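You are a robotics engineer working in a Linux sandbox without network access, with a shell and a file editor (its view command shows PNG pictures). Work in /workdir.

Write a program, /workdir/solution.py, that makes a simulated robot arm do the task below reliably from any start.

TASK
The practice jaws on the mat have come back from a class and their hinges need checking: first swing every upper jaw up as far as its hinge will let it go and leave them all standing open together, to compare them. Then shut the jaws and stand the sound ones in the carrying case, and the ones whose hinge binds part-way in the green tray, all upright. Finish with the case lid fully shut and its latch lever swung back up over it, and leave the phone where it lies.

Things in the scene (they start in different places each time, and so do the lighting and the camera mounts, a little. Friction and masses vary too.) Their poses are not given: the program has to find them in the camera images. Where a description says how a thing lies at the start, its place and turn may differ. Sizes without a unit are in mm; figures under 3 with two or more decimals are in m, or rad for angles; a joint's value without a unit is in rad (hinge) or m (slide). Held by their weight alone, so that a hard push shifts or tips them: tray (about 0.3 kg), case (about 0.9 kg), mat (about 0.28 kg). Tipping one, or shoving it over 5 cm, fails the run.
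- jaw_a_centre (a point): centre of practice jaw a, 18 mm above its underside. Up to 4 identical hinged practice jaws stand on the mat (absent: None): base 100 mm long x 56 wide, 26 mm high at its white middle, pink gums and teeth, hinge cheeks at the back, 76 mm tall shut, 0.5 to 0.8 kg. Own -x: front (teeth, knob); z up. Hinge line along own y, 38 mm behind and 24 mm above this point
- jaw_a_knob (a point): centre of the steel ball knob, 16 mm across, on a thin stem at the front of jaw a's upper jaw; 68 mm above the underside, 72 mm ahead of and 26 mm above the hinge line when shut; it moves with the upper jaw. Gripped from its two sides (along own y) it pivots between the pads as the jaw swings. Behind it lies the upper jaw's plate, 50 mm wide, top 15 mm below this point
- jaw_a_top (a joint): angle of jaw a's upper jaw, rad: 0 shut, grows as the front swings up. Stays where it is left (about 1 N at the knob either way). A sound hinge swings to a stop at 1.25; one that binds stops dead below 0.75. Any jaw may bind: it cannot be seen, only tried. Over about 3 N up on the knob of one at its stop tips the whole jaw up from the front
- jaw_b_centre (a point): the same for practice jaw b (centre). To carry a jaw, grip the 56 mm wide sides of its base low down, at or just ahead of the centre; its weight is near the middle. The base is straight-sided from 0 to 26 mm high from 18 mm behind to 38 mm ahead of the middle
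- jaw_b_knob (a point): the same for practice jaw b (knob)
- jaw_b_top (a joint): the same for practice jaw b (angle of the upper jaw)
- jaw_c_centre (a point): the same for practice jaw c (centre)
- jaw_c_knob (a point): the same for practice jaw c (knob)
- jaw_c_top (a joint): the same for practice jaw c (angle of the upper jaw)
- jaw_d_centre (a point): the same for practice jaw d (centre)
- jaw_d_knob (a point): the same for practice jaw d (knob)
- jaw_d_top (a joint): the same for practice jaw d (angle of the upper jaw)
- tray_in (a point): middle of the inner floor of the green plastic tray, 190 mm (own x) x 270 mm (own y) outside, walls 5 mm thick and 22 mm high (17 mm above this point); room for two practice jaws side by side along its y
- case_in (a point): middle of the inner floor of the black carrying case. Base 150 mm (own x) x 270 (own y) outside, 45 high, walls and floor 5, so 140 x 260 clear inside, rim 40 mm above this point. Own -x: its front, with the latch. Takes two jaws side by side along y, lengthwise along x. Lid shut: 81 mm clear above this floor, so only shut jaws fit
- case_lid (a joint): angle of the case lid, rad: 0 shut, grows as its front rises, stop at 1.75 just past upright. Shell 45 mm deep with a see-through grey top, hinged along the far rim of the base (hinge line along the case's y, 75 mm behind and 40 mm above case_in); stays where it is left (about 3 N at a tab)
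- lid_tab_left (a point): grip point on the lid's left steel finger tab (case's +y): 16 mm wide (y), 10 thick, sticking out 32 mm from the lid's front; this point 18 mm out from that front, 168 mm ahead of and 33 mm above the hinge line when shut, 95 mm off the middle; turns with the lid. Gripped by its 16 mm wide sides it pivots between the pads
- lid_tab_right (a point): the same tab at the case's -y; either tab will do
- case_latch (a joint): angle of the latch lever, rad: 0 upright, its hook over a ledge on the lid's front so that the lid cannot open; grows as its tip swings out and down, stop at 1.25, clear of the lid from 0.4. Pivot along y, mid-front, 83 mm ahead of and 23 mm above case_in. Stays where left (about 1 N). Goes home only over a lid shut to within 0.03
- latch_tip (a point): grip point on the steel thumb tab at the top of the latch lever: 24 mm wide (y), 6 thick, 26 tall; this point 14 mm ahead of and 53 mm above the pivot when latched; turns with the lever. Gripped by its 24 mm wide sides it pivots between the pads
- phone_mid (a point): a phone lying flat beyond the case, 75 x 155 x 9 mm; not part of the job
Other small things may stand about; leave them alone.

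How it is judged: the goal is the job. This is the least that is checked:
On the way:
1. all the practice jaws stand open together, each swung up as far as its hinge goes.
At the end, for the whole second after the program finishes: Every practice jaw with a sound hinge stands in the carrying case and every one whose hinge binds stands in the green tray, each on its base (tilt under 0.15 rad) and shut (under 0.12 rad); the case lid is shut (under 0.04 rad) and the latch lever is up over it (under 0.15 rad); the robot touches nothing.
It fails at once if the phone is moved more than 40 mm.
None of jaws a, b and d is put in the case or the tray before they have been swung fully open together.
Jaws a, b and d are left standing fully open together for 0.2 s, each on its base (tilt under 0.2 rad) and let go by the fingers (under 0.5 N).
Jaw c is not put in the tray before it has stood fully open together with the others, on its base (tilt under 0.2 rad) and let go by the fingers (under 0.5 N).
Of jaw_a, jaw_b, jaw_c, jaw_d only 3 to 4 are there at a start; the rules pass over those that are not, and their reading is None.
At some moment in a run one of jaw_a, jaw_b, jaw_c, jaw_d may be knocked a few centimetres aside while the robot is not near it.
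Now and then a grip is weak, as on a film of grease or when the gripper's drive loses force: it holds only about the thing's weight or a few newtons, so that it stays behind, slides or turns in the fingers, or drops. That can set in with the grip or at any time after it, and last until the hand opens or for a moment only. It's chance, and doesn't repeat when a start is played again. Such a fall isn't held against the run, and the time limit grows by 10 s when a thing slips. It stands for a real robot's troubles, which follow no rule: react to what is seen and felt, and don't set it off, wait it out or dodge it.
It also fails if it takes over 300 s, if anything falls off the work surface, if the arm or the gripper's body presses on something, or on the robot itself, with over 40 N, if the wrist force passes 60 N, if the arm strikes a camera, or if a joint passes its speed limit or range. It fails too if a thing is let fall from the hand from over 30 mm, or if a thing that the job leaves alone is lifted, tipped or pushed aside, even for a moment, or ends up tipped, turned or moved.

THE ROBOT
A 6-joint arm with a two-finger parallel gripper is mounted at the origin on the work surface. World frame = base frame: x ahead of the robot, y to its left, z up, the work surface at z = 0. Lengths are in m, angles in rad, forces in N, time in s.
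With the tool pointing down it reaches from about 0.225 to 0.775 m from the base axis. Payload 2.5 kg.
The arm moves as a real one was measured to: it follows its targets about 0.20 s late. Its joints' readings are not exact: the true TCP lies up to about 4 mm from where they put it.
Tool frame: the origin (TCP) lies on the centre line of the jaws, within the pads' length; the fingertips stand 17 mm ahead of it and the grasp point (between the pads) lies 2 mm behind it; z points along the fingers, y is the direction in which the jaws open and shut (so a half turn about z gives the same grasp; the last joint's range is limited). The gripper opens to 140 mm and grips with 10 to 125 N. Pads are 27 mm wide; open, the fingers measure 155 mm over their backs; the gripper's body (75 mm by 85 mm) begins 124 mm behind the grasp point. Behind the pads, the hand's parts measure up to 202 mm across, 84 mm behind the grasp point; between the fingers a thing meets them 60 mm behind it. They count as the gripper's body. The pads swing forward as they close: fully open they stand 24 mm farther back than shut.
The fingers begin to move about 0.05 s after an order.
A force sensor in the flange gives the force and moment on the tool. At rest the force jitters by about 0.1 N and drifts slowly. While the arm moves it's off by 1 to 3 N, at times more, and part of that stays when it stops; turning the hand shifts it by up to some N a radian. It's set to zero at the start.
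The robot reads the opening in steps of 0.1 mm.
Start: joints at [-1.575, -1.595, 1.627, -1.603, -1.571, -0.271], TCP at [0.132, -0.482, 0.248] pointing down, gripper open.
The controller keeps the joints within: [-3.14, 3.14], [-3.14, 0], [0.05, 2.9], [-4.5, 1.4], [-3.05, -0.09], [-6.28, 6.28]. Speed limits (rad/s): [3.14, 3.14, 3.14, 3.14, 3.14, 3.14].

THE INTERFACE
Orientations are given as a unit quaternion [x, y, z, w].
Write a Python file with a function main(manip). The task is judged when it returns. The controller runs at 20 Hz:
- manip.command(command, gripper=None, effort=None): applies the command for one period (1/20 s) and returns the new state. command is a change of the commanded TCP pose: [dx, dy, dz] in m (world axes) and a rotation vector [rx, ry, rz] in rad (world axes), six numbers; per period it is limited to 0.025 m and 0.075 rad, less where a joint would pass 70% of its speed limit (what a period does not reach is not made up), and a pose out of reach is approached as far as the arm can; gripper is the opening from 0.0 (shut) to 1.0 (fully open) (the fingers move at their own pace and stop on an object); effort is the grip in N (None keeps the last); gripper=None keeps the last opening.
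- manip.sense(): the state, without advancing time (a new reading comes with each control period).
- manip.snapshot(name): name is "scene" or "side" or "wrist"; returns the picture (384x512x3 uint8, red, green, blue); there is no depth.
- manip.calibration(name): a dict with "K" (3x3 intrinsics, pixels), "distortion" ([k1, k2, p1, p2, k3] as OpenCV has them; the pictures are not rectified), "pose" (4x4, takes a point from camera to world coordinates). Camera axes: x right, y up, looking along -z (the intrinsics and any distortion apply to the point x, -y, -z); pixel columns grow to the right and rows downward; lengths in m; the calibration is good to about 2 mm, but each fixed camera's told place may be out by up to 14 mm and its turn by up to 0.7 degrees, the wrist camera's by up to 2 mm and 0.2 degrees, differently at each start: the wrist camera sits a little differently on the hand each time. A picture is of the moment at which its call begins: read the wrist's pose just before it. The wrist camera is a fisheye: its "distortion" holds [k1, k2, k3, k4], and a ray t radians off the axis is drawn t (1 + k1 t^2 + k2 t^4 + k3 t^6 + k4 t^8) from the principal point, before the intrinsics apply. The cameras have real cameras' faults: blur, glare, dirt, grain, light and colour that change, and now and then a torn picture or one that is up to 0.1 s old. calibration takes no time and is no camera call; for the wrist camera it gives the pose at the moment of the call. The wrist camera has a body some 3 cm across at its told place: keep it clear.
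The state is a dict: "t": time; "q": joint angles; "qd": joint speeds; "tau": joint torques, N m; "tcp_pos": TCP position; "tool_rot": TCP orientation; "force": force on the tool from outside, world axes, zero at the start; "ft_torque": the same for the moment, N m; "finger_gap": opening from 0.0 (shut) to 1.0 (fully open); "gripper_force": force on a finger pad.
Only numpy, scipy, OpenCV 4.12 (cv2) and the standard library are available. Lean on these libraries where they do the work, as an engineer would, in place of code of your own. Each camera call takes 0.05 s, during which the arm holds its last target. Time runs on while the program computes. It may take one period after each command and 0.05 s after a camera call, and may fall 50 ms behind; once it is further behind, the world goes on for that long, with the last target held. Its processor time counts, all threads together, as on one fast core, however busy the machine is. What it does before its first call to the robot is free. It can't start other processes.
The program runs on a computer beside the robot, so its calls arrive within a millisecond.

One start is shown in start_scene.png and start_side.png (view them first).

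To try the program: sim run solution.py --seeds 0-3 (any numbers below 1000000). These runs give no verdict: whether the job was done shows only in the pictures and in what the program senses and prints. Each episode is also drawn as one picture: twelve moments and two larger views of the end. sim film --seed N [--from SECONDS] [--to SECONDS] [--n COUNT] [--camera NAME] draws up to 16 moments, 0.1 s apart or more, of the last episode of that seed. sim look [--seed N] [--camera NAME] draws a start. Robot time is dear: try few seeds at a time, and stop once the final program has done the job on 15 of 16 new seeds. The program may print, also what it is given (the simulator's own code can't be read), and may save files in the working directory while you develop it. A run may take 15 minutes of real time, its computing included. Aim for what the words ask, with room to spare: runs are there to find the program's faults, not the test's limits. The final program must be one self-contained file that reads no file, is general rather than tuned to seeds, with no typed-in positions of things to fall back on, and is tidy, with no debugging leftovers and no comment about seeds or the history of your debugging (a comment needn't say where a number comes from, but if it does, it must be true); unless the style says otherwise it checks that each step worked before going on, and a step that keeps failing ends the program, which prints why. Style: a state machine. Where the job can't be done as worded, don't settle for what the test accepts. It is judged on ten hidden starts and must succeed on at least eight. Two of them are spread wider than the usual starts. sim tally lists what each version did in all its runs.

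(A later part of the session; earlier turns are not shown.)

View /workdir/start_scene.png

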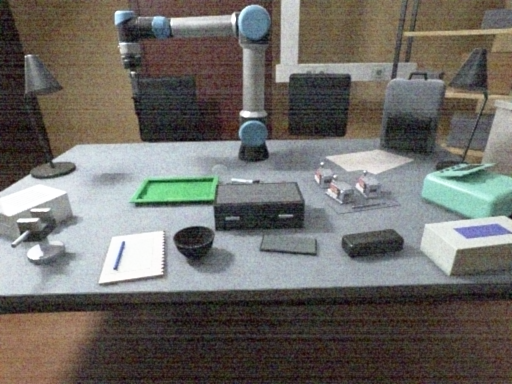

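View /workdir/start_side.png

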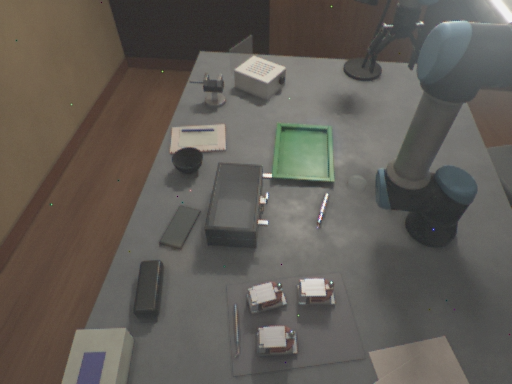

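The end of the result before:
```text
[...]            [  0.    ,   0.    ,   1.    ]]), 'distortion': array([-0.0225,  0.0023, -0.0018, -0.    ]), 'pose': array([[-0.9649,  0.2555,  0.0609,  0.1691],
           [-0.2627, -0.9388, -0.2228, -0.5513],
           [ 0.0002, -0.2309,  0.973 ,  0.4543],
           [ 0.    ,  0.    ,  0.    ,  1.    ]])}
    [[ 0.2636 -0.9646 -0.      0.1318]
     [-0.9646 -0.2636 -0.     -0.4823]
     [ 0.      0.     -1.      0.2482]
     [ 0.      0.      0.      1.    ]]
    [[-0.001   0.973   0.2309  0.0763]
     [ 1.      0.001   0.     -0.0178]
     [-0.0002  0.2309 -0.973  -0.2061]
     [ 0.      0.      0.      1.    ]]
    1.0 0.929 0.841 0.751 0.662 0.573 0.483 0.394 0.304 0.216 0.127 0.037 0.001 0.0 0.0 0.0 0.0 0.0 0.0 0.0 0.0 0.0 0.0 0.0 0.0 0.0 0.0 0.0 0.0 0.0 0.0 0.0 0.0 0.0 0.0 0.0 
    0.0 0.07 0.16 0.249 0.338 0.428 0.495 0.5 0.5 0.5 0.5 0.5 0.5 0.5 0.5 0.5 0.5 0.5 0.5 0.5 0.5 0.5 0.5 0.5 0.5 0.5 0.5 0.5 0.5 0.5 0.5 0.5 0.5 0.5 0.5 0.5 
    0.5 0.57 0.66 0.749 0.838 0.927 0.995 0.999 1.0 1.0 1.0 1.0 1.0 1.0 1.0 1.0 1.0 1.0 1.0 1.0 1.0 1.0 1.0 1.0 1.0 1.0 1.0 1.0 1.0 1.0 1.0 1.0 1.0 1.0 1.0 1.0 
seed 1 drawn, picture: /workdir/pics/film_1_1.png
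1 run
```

```bash
cd /workdir; cat > dev/probe1.py <<'E'
import numpy as np, pickle, time, os, glob
from scipy.spatial.transform import Rotation as R
def down(yaw):
    c,s=np.cos(yaw),np.sin(yaw)
    return R.from_matrix(np.array([[-c,-s,0],[-s,c,0],[0,0,-1.]]))
class A:
    def __init__(s,m):
        s.m=m; st=m.sense(); s.p=np.array(st['tcp_pos']); s.r=R.from_quat(st['tool_rot']); s.log=[]
    def step(s,p,r,g=None):
        st=s.m.command(np.r_[p-s.p,(r*s.r.inv()).as_rotvec()],g); s.p=p; s.r=r; s.log.append((p,r.as_quat(),st)); return st
    def yaw(s):
        M=s.r.as_matrix(); return np.arctan2(-M[1,0],-M[0,0])
    def go(s,p,yaw,v=0.3,g=None):
        p=np.array(p); p0=s.p; y0=s.yaw()
        a0,a1=np.arctan2(p0[1],p0[0]),np.arctan2(p[1],p[0]); r0,r1=np.hypot(*p0[:2]),np.hypot(*p[:2])
        T=max(np.linalg.norm([(a1-a0)*r1,r1-r0,p[2]-p0[2]])/v,abs(yaw-y0)/0.9,.5); n=int(T*20)+1
        for i in range(1,n+1):
            u=i/n;u=u*u*(3-2*u); a=a0+(a1-a0)*u; r=r0+(r1-r0)*u
            s.step(np.array([r*np.cos(a),r*np.sin(a),p0[2]+(p[2]-p0[2])*u]),down(y0+(yaw-y0)*u),g)
        for i in range(10): st=s.step(s.p,s.r)
        print(st['t'],np.round((st['tcp_pos']-s.p)*1000,2),np.round(st['q'],2),np.round(st['force'],2))
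def main(m):
    a=A(m); D=[]
    def snap(n):
        c=m.calibration(n); st=m.sense(); D.append((n,c,st,m.snapshot(n)))
    for n in ('scene','side'):
        snap(n);snap(n)
    a.go([0.42,-0.33,0.28],0,g=1.0);snap('wrist');snap('wrist')
    a.go([0.5,-0.33,0.15],0);snap('wrist');snap('wrist')
    a.go([0.5,0,0.28],0);snap('wrist');snap('wrist')
    a.go([0.5,0,0.15],0);snap('wrist');snap('wrist')
    a.go([0.42,0.33,0.28],0);snap('wrist');snap('wrist')
    a.go([0.5,0.33,0.15],0);snap('wrist');snap('wrist')
    a.go([0.4,0.33,0.13],0);snap('wrist');snap('wrist')
    k=len(glob.glob('/workdir/data/p1_*'))
    pickle.dump((D,a.log),open(f'/workdir/data/p1_{k}.pkl','wb'))
E
sim run dev/probe1.py --seeds 1; ls data; cat > dev/show.py <<'E'
import pickle,sys,cv2,numpy as np
D,_=pickle.load(open(sys.argv[1],'rb'))
ims=[d[3][:,:,::-1] for d in D[::2]]
while len(ims)%3: ims.append(ims[0]*0)
cv2.imwrite('/tmp/m.png',np.vstack([np.hstack(ims[i:i+3]) for i in range(0,len(ims),3)]))
E
python3 dev/show.py data/p1_0.pkl
```

View /tmp/m.png

```text
seed 1: ran (12.4 s)
  peaks (forces smoothed over 0.04 s; joint_speed as a share of its limit): {'wrist_N': 1.92, 'joint_speed': 0.57}
  printed:
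    2.75 [-0.06 -0.07 -0.01] [-0.92 -1.51  1.46 -1.52 -1.57  2.22] [-8.98  2.38 -0.25]
    3.9 [-0.24 -0.    0.33] [-0.81 -1.32  1.58 -1.82 -1.57  2.33] [-9.24  2.93  0.11]
    5.65 [ 0.1  -0.24 -0.09] [-0.27 -1.59  1.55 -1.52 -1.57  2.87] [-8.79  2.24 -0.38]
    6.8 [ 0.01 -0.    0.35] [-0.27 -1.56  1.84 -1.86 -1.57  2.87] [-8.66  2.75  0.06]
    8.7 [ 0.13 -0.19 -0.08] [ 0.41 -1.51  1.46 -1.52 -1.57  3.55] [-8.68  2.3  -0.15]
    9.85 [-0.23  0.    0.33] [ 0.36 -1.32  1.58 -1.82 -1.57  3.5 ] [-9.26  2.56  0.48]
    11.0 [0.28 0.03 0.08] [ 0.43 -1.5   1.83 -1.91 -1.57  3.57] [-8.06  2.47 -0.01]
seed 1 drawn, picture: /workdir/pics/film_2_1.png
1 run
p1_0.pkl
```

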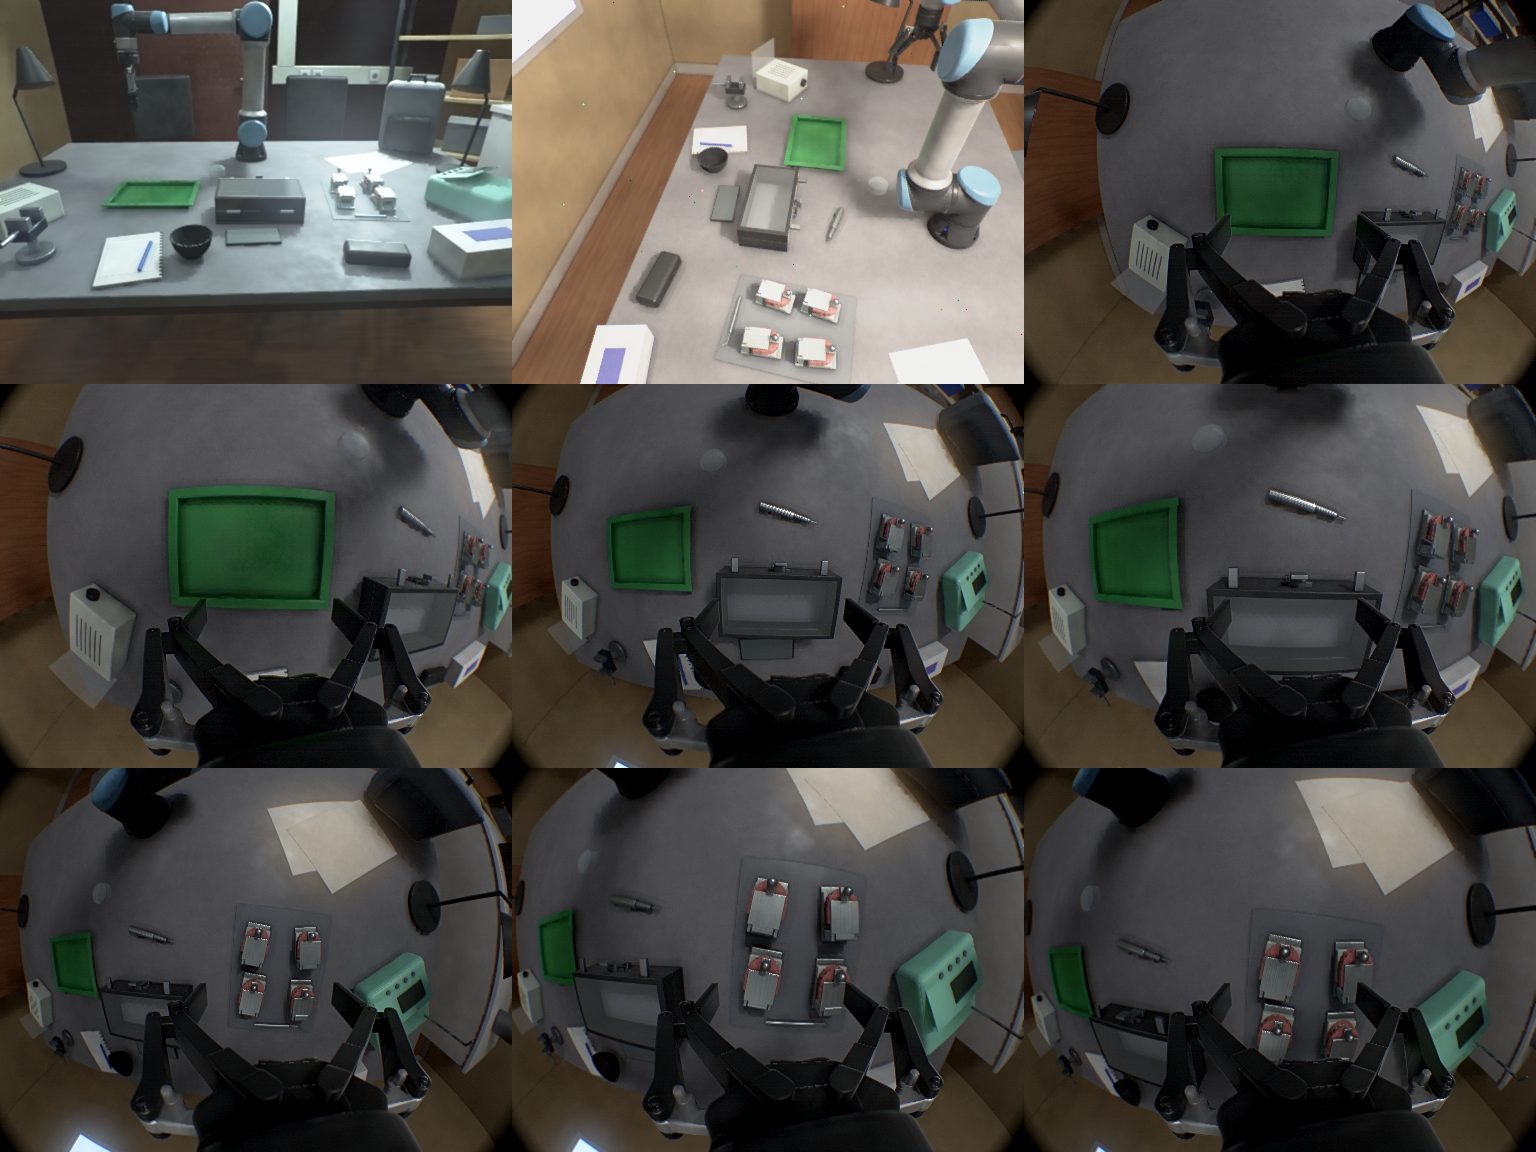

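```bash
cd /workdir; cat > /tmp/z.py <<'E'
import pickle,sys,cv2,numpy as np
D,_=pickle.load(open('data/p1_0.pkl','rb'))
def z(i,x0,y0,x1,y1,f):
    im=(D[i][3].astype(float)+D[i+1][3])/2
    im=(255*(im/255)**0.7).astype(np.uint8)
    return cv2.resize(im[y0:y1,x0:x1,::-1],None,fx=f,fy=f,interpolation=cv2.INTER_CUBIC)
cv2.imwrite('/tmp/a.png',np.hstack([z(14,220,90,370,290,6),z(16,220,130,370,330,6)]))
cv2.imwrite('/tmp/b.png',np.vstack([z(10,160,160,380,280,7),z(8,160,160,380,280,7)]))
cv2.imwrite('/tmp/c.png',np.hstack([z(2,220,260,350,384,7),z(0,310,130,440,254,7)]))
E
python3 /tmp/z.py
```

View /tmp/a.png

View /tmp/b.png

View /tmp/c.png

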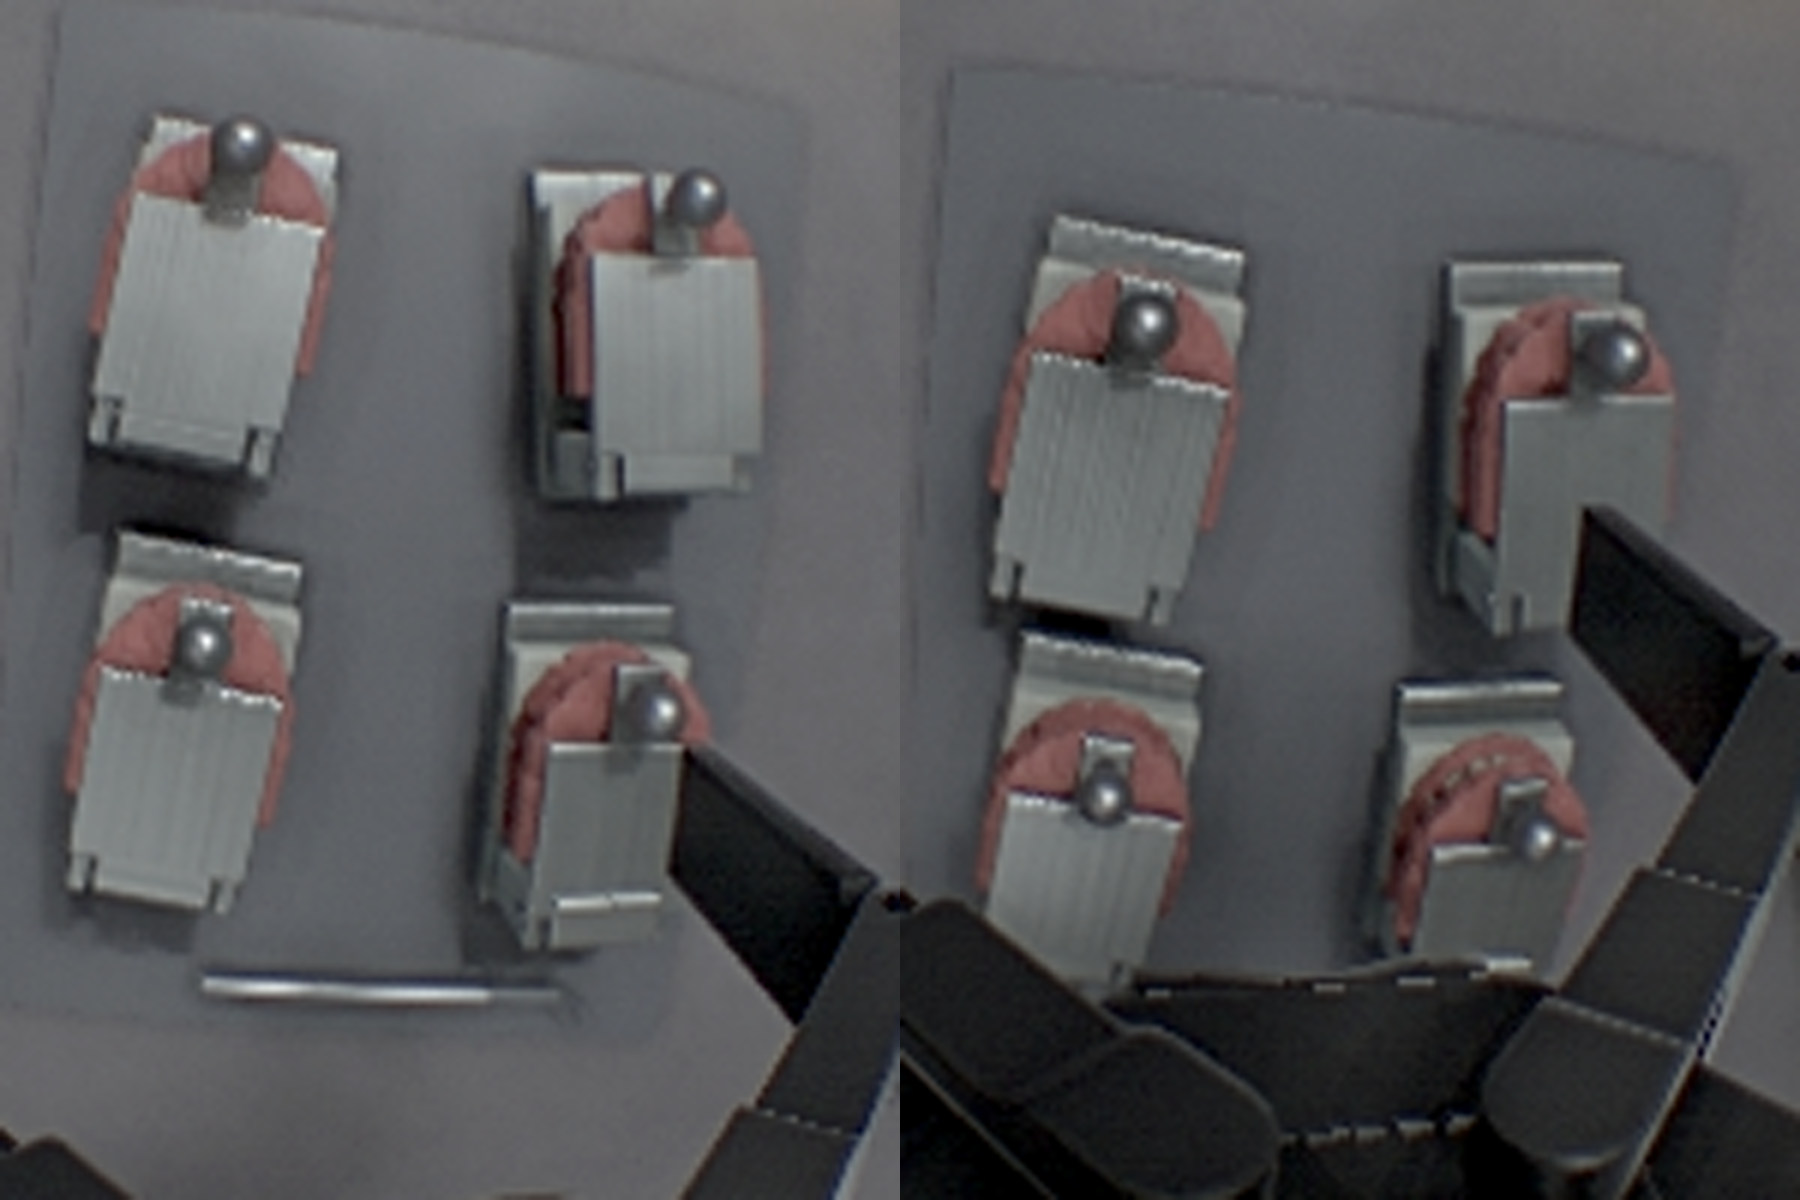

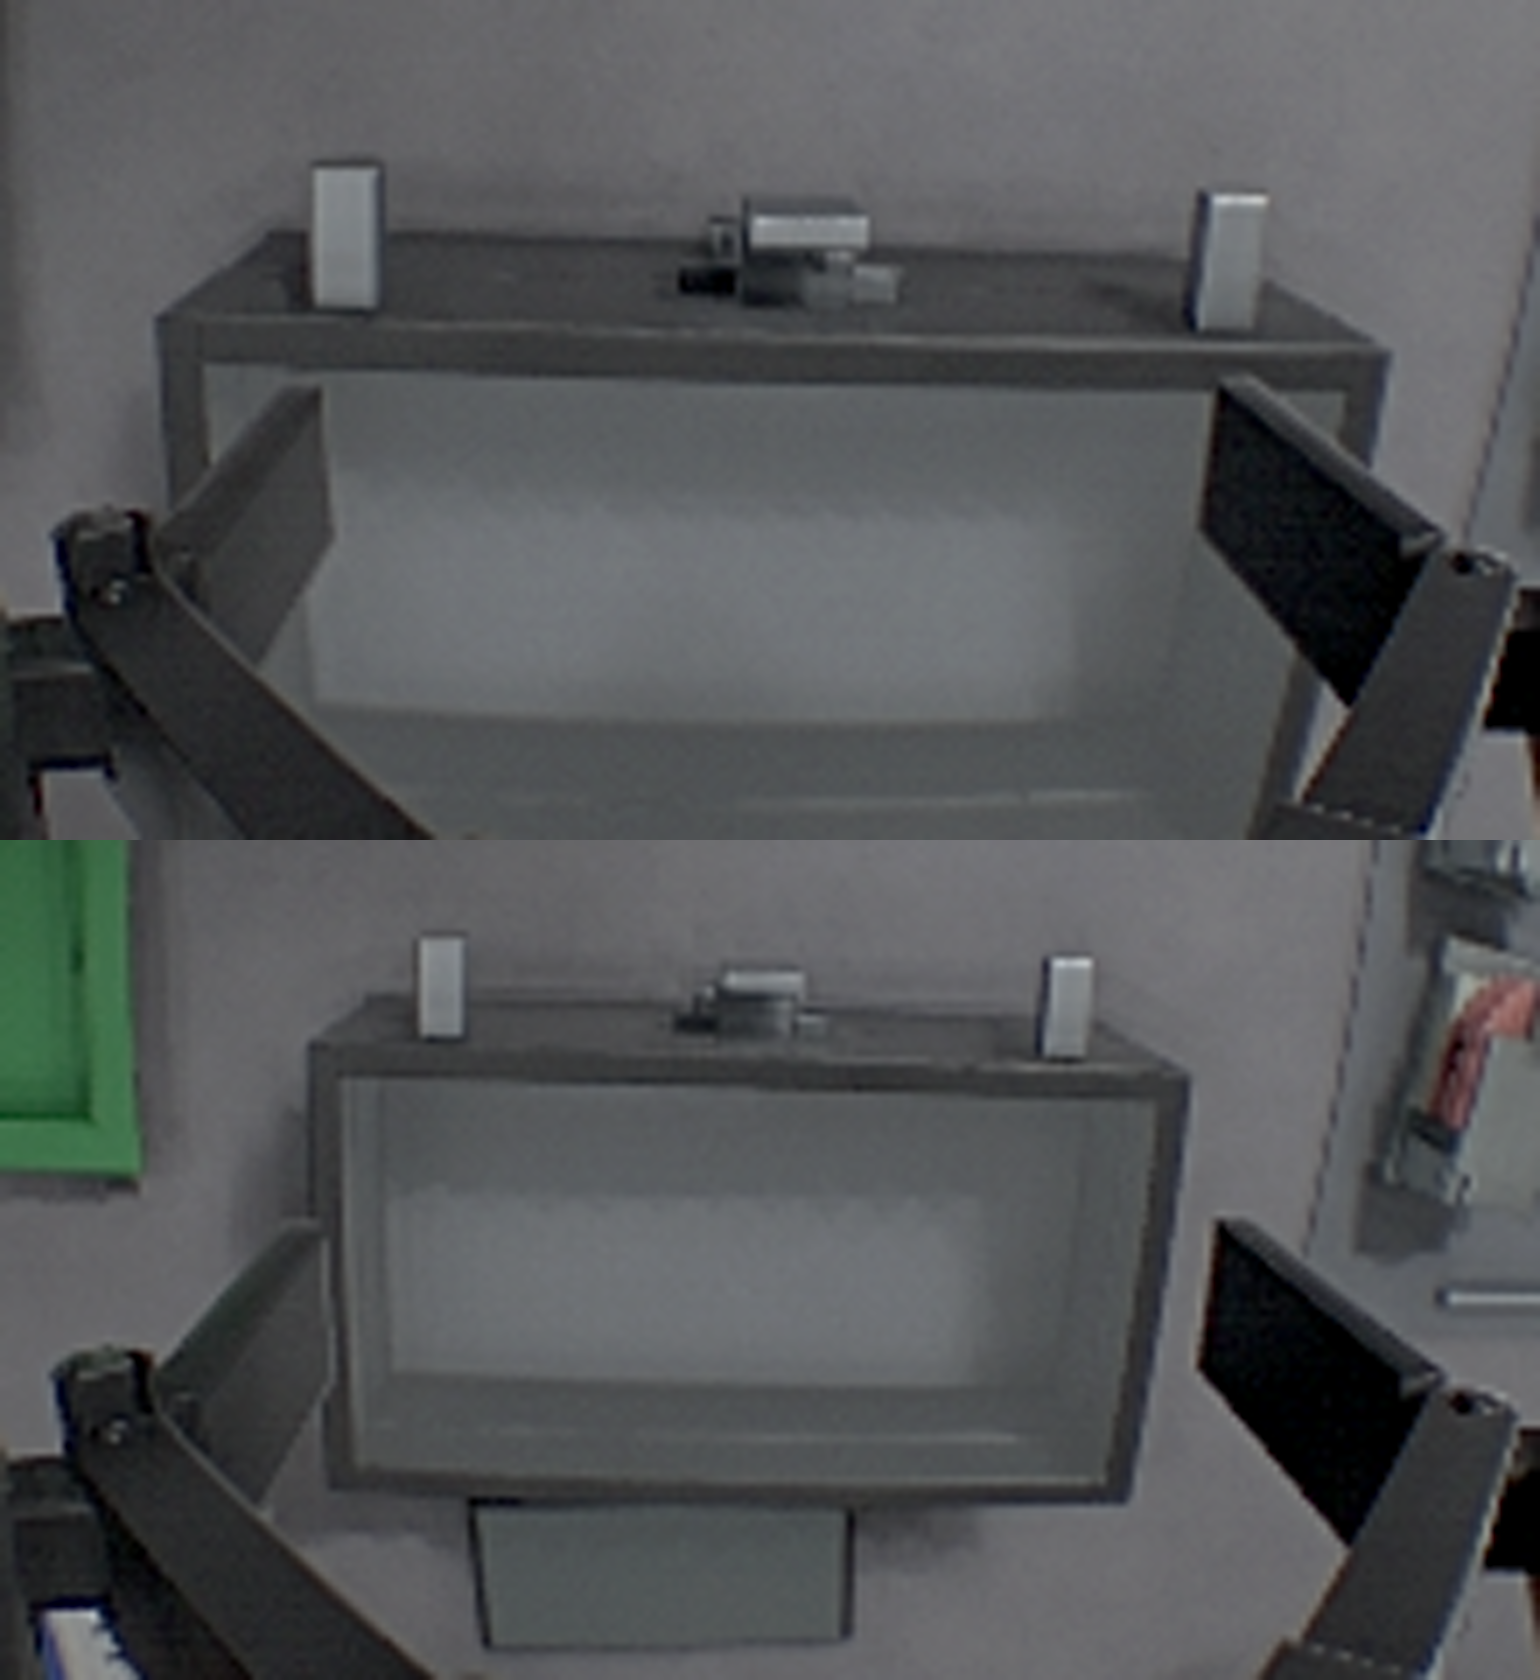

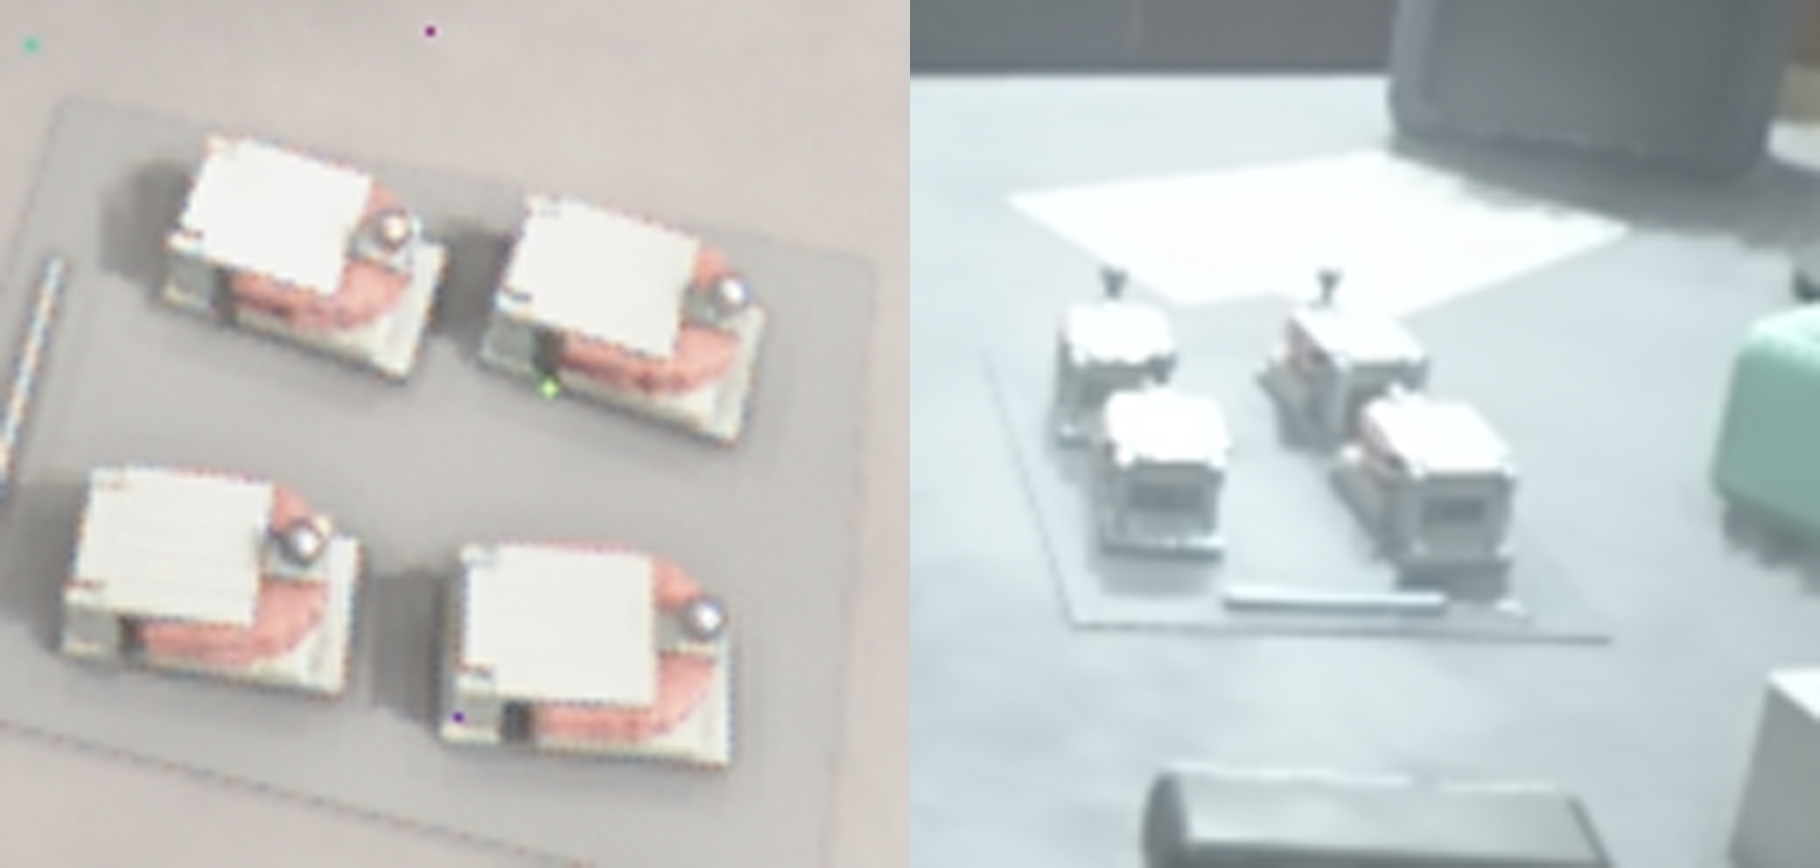

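```bash
cd /workdir; python3 - <<'E'
s=open('dev/probe1.py').read()
a=s.index("    a.go([0.42,-0.33,0.28]"); b=s.index("    k=len")
s=s[:a]+"""    for p in ([0.52,-0.35,0.28],[0.55,-0.35,0.13],[0.58,0,0.28],[0.56,0,0.15],[0.52,0.35,0.28],[0.55,0.35,0.13],[0.46,0.3,0.13]):
        a.go(p,0,g=1.0);snap('wrist');snap('wrist')
"""+s[b:]
open('dev/probe1.py','w').write(s)
E
for s in 2 4 8 11 12; do sim run dev/probe1.py --seeds $s | head -2; done
python3 - <<'E'
import pickle,cv2,numpy as np
rows=[]
for k in range(1,6):
    D,_=pickle.load(open(f'data/p1_{k}.pkl','rb'))
    ii=[4,6,8,12] if k in(1,3,4) else [12,14,8,4]
    rows.append(np.hstack([D[i][3][:,:,::-1] for i in ii]))
cv2.imwrite('/tmp/m.png',np.vstack(rows))
np.set_printoptions(precision=4,suppress=True)
from scipy.spatial.transform import Rotation as R
for k in range(6):
    D,L=pickle.load(open(f'data/p1_{k}.pkl','rb'))
    n,c,s,_=D[4];T=np.eye(4);T[:3,:3]=R.from_quat(s['tool_rot']).as_matrix();T[:3,3]=s['tcp_pos']
    X=np.linalg.inv(T)@c['pose'];print(X[:3,3],X[:3,2],c['K'].ravel()[[0,2,5]])
for p,q,s in L[50:115]: print(round(s['t'],2),p,s['tcp_pos'],s['force'].round(2))
E
```

View /tmp/m.png

```text
seed 2: ran (12.55 s)
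  peaks (forces smoothed over 0.04 s; joint_speed as a share of its limit): {'wrist_N': 1.94, 'joint_speed': 0.59}
seed 4: ran (12.55 s)
  peaks (forces smoothed over 0.04 s; joint_speed as a share of its limit): {'wrist_N': 1.94, 'joint_speed': 0.59}
seed 8: ran (12.55 s)
  peaks (forces smoothed over 0.04 s; joint_speed as a share of its limit): {'wrist_N': 1.94, 'joint_speed': 0.59}
seed 11: ran (12.55 s)
  peaks (forces smoothed over 0.04 s; joint_speed as a share of its limit): {'wrist_N': 1.94, 'joint_speed': 0.59}
seed 12: ran (12.55 s)
  peaks (forces smoothed over 0.04 s; joint_speed as a share of its limit): {'wrist_N': 1.94, 'joint_speed': 0.59}
[ 0.0764 -0.0178 -0.2062] [ 0.2309  0.     -0.973 ] [198.5376 255.18   198.5688]
[ 0.0763 -0.0178 -0.2061] [ 0.2309  0.     -0.973 ] [198.5376 255.18   198.5688]
[ 0.0763 -0.0177 -0.2062] [ 0.2309  0.     -0.973 ] [198.5376 255.18   198.5688]
[ 0.0763 -0.0177 -0.2062] [ 0.2309  0.     -0.973 ] [198.5376 255.18   198.5688]
[ 0.0763 -0.0178 -0.2061] [ 0.2309  0.     -0.973 ] [198.5376 255.18   198.5688]
[ 0.0763 -0.0177 -0.2061] [ 0.2309  0.     -0.973 ] [198.5376 255.18   198.5688]
2.75 [ 0.52 -0.35  0.28] [ 0.5199 -0.3501  0.28  ] [ 1.07  1.88 -0.18]
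2.9 [ 0.5207 -0.35    0.2765] [ 0.52 -0.35  0.28] [ 1.09  1.82 -0.13]
2.95 [ 0.5226 -0.3501  0.2669] [ 0.5201 -0.3501  0.2797] [0.98 2.09 0.18]
3.0 [ 0.5255 -0.3501  0.2526] [ 0.5205 -0.3501  0.2782] [0.98 2.   1.32]
3.05 [ 0.529  -0.3501  0.2349] [ 0.5215 -0.3503  0.2742] [1.08 2.59 1.78]
3.1 [ 0.5329 -0.3502  0.2152] [ 0.5231 -0.3505  0.2669] [0.91 1.9  1.64]
3.15 [ 0.537  -0.3502  0.1948] [ 0.5255 -0.3507  0.2561] [-0.01  2.23  2.09]
3.2 [ 0.5409 -0.3501  0.1751] [ 0.5285 -0.351   0.2422] [1.27 1.07 1.72]
3.25 [ 0.5445 -0.3501  0.1574] [ 0.5318 -0.3512  0.2261] [1.83 1.85 0.78]
3.3 [ 0.5474 -0.3501  0.1431] [ 0.5354 -0.3513  0.2087] [0.76 1.69 0.3 ]
3.35 [ 0.5493 -0.35    0.1335] [ 0.5389 -0.3513  0.1911] [1.99 2.28 0.16]
3.4 [ 0.55 -0.35  0.13] [ 0.542  -0.3511  0.1746] [ 2.26  2.2  -0.41]
3.45 [ 0.55 -0.35  0.13] [ 0.5445 -0.3508  0.1604] [ 1.55  1.76 -1.16]
3.5 [ 0.55 -0.35  0.13] [ 0.5463 -0.3505  0.1496] [ 0.56  2.14 -1.04]
3.55 [ 0.55 -0.35  0.13] [ 0.5476 -0.3502  0.1423] [ 0.94  2.98 -1.07]
3.6 [ 0.55 -0.35  0.13] [ 0.5485 -0.3501  0.1376] [ 1.51  2.33 -0.72]
3.65 [ 0.55 -0.35  0.13] [ 0.549  -0.3501  0.1346] [1.55 2.18 0.47]
3.7 [ 0.55 -0.35  0.13] [ 0.5494 -0.3501  0.1329] [1.86 1.97 0.42]
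3.75 [ 0.55 -0.35  0.13] [ 0.5496 -0.35    0.1317] [ 1.31  2.37 -0.21]
3.8 [ 0.55 -0.35  0.13] [ 0.5498 -0.35    0.131 ] [ 1.19  2.25 -0.13]
3.85 [ 0.55 -0.35  0.13] [ 0.5499 -0.35    0.1306] [ 1.22  2.41 -0.16]
3.9 [ 0.55 -0.35  0.13] [ 0.5499 -0.35    0.1304] [1.24 2.37 0.02]
4.05 [ 0.5506 -0.3484  0.1307] [ 0.55   -0.35    0.1301] [0.95 2.43 0.17]
4.1 [ 0.5525 -0.3436  0.1327] [ 0.55   -0.3499  0.1301] [1.   2.23 0.23]
4.15 [ 0.5553 -0.336   0.136 ] [ 0.5503 -0.3491  0.1304] [ 0.64  1.58 -0.63]
4.2 [ 0.5589 -0.3259  0.1403] [ 0.5511 -0.347   0.1312] [ 0.58  1.48 -0.58]
4.25 [ 0.5631 -0.3134  0.1456] [ 0.5525 -0.3431  0.1328] [ 1.16  1.81 -0.88]
4.3 [ 0.5677 -0.2988  0.1518] [ 0.5547 -0.3371  0.1353] [ 0.79  1.49 -0.77]
4.35 [ 0.5723 -0.2823  0.1587] [ 0.5577 -0.3289  0.1388] [ 0.9   1.49 -1.94]
4.4 [ 0.5768 -0.2644  0.1662] [ 0.5613 -0.3185  0.1432] [ 0.91  0.75 -1.24]
4.45 [ 0.5811 -0.2452  0.1743] [ 0.5654 -0.3061  0.1485] [1.8  1.18 0.06]
4.5 [ 0.5848 -0.225   0.1828] [ 0.5697 -0.2917  0.1546] [ 0.87  0.28 -0.5 ]
4.55 [ 0.588  -0.2041  0.1916] [ 0.5741 -0.2757  0.1614] [ 1.45  0.89 -0.18]
4.6 [ 0.5904 -0.1829  0.2005] [ 0.5784 -0.2582  0.1688] [1.27 1.2  0.03]
4.65 [ 0.5922 -0.1616  0.2095] [ 0.5824 -0.2395  0.1767] [ 1.07  1.17 -0.67]
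4.7 [ 0.5931 -0.1405  0.2184] [ 0.5859 -0.2199  0.185 ] [ 2.35  1.17 -0.09]
4.75 [ 0.5933 -0.12    0.2272] [ 0.5888 -0.1997  0.1935] [ 1.52  1.61 -1.06]
4.8 [ 0.5928 -0.1002  0.2357] [ 0.5911 -0.1791  0.2022] [ 1.47  1.74 -1.15]
4.85 [ 0.5918 -0.0816  0.2438] [ 0.5927 -0.1586  0.2109] [2.13 1.7  0.62]
4.9 [ 0.5903 -0.0642  0.2513] [ 0.5936 -0.1382  0.2196] [ 1.42  2.65 -0.23]
4.95 [ 0.5884 -0.0485  0.2582] [ 0.5937 -0.1185  0.228 ] [ 1.93  4.17 -0.  ]
5.0 [ 0.5865 -0.0346  0.2644] [ 0.5932 -0.0995  0.2362] [2.49 2.03 0.06]
5.05 [ 0.5845 -0.0227  0.2697] [ 0.5922 -0.0817  0.2439] [1.37 3.04 0.3 ]
5.1 [ 0.5827 -0.0131  0.274 ] [ 0.5908 -0.0652  0.2511] [ 0.59  1.99 -0.3 ]
5.15 [ 0.5813 -0.006   0.2773] [ 0.589  -0.0503  0.2577] [0.79 3.92 0.46]
5.2 [ 0.5803 -0.0015  0.2793] [ 0.5872 -0.0373  0.2634] [ 0.56  3.57 -0.4 ]
5.25 [0.58 0.   0.28] [ 0.5854 -0.0264  0.2683] [1.62 3.1  0.47]
5.3 [0.58 0.   0.28] [ 0.5839 -0.0177  0.2722] [0.67 3.26 0.25]
5.35 [0.58 0.   0.28] [ 0.5826 -0.0114  0.2751] [1.29 2.99 0.33]
5.4 [0.58 0.   0.28] [ 0.5817 -0.0071  0.277 ] [1.24 3.05 0.38]
5.45 [0.58 0.   0.28] [ 0.5811 -0.0044  0.2781] [ 1.25  2.12 -0.36]
5.5 [0.58 0.   0.28] [ 0.5807 -0.0027  0.2789] [ 1.46  2.14 -0.19]
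5.55 [0.58 0.   0.28] [ 0.5804 -0.0017  0.2793] [1.34 2.18 0.07]
5.6 [0.58 0.   0.28] [ 0.5803 -0.001   0.2796] [ 1.37  1.69 -0.36]
5.65 [0.58 0.   0.28] [ 0.5802 -0.0006  0.2797] [ 1.45  1.9  -0.54]
5.7 [0.58 0.   0.28] [ 0.5801 -0.0004  0.2799] [ 1.67  1.87 -0.52]
5.75 [0.58 0.   0.28] [ 0.5801 -0.0002  0.2799] [ 1.41  1.88 -0.29]
5.9 [0.5795 0.     0.277 ] [ 0.58 -0.    0.28] [ 1.45  1.78 -0.52]
5.95 [0.5783 0.     0.2687] [ 0.58   -0.      0.2797] [1.79 1.87 0.22]
6.0 [0.5763 0.     0.2563] [ 0.5799 -0.0001  0.2784] [1.56 1.88 1.13]
6.05 [0.574  0.     0.2409] [ 0.5795 -0.0001  0.2749] [2.02 2.5  1.87]
6.1 [0.5714 0.     0.2238] [ 0.5787 -0.0002  0.2685] [1.9  1.81 3.37]
6.15 [0.5686 0.     0.2062] [ 0.5775 -0.0002  0.2591] [0.77 1.1  2.5 ]
6.2 [0.566  0.     0.1891] [ 0.5759 -0.0002  0.2471] [0.75 2.5  2.1 ]
6.25 [0.5637 0.     0.1737] [ 0.574  -0.0003  0.2331] [0.59 2.95 1.21]
```

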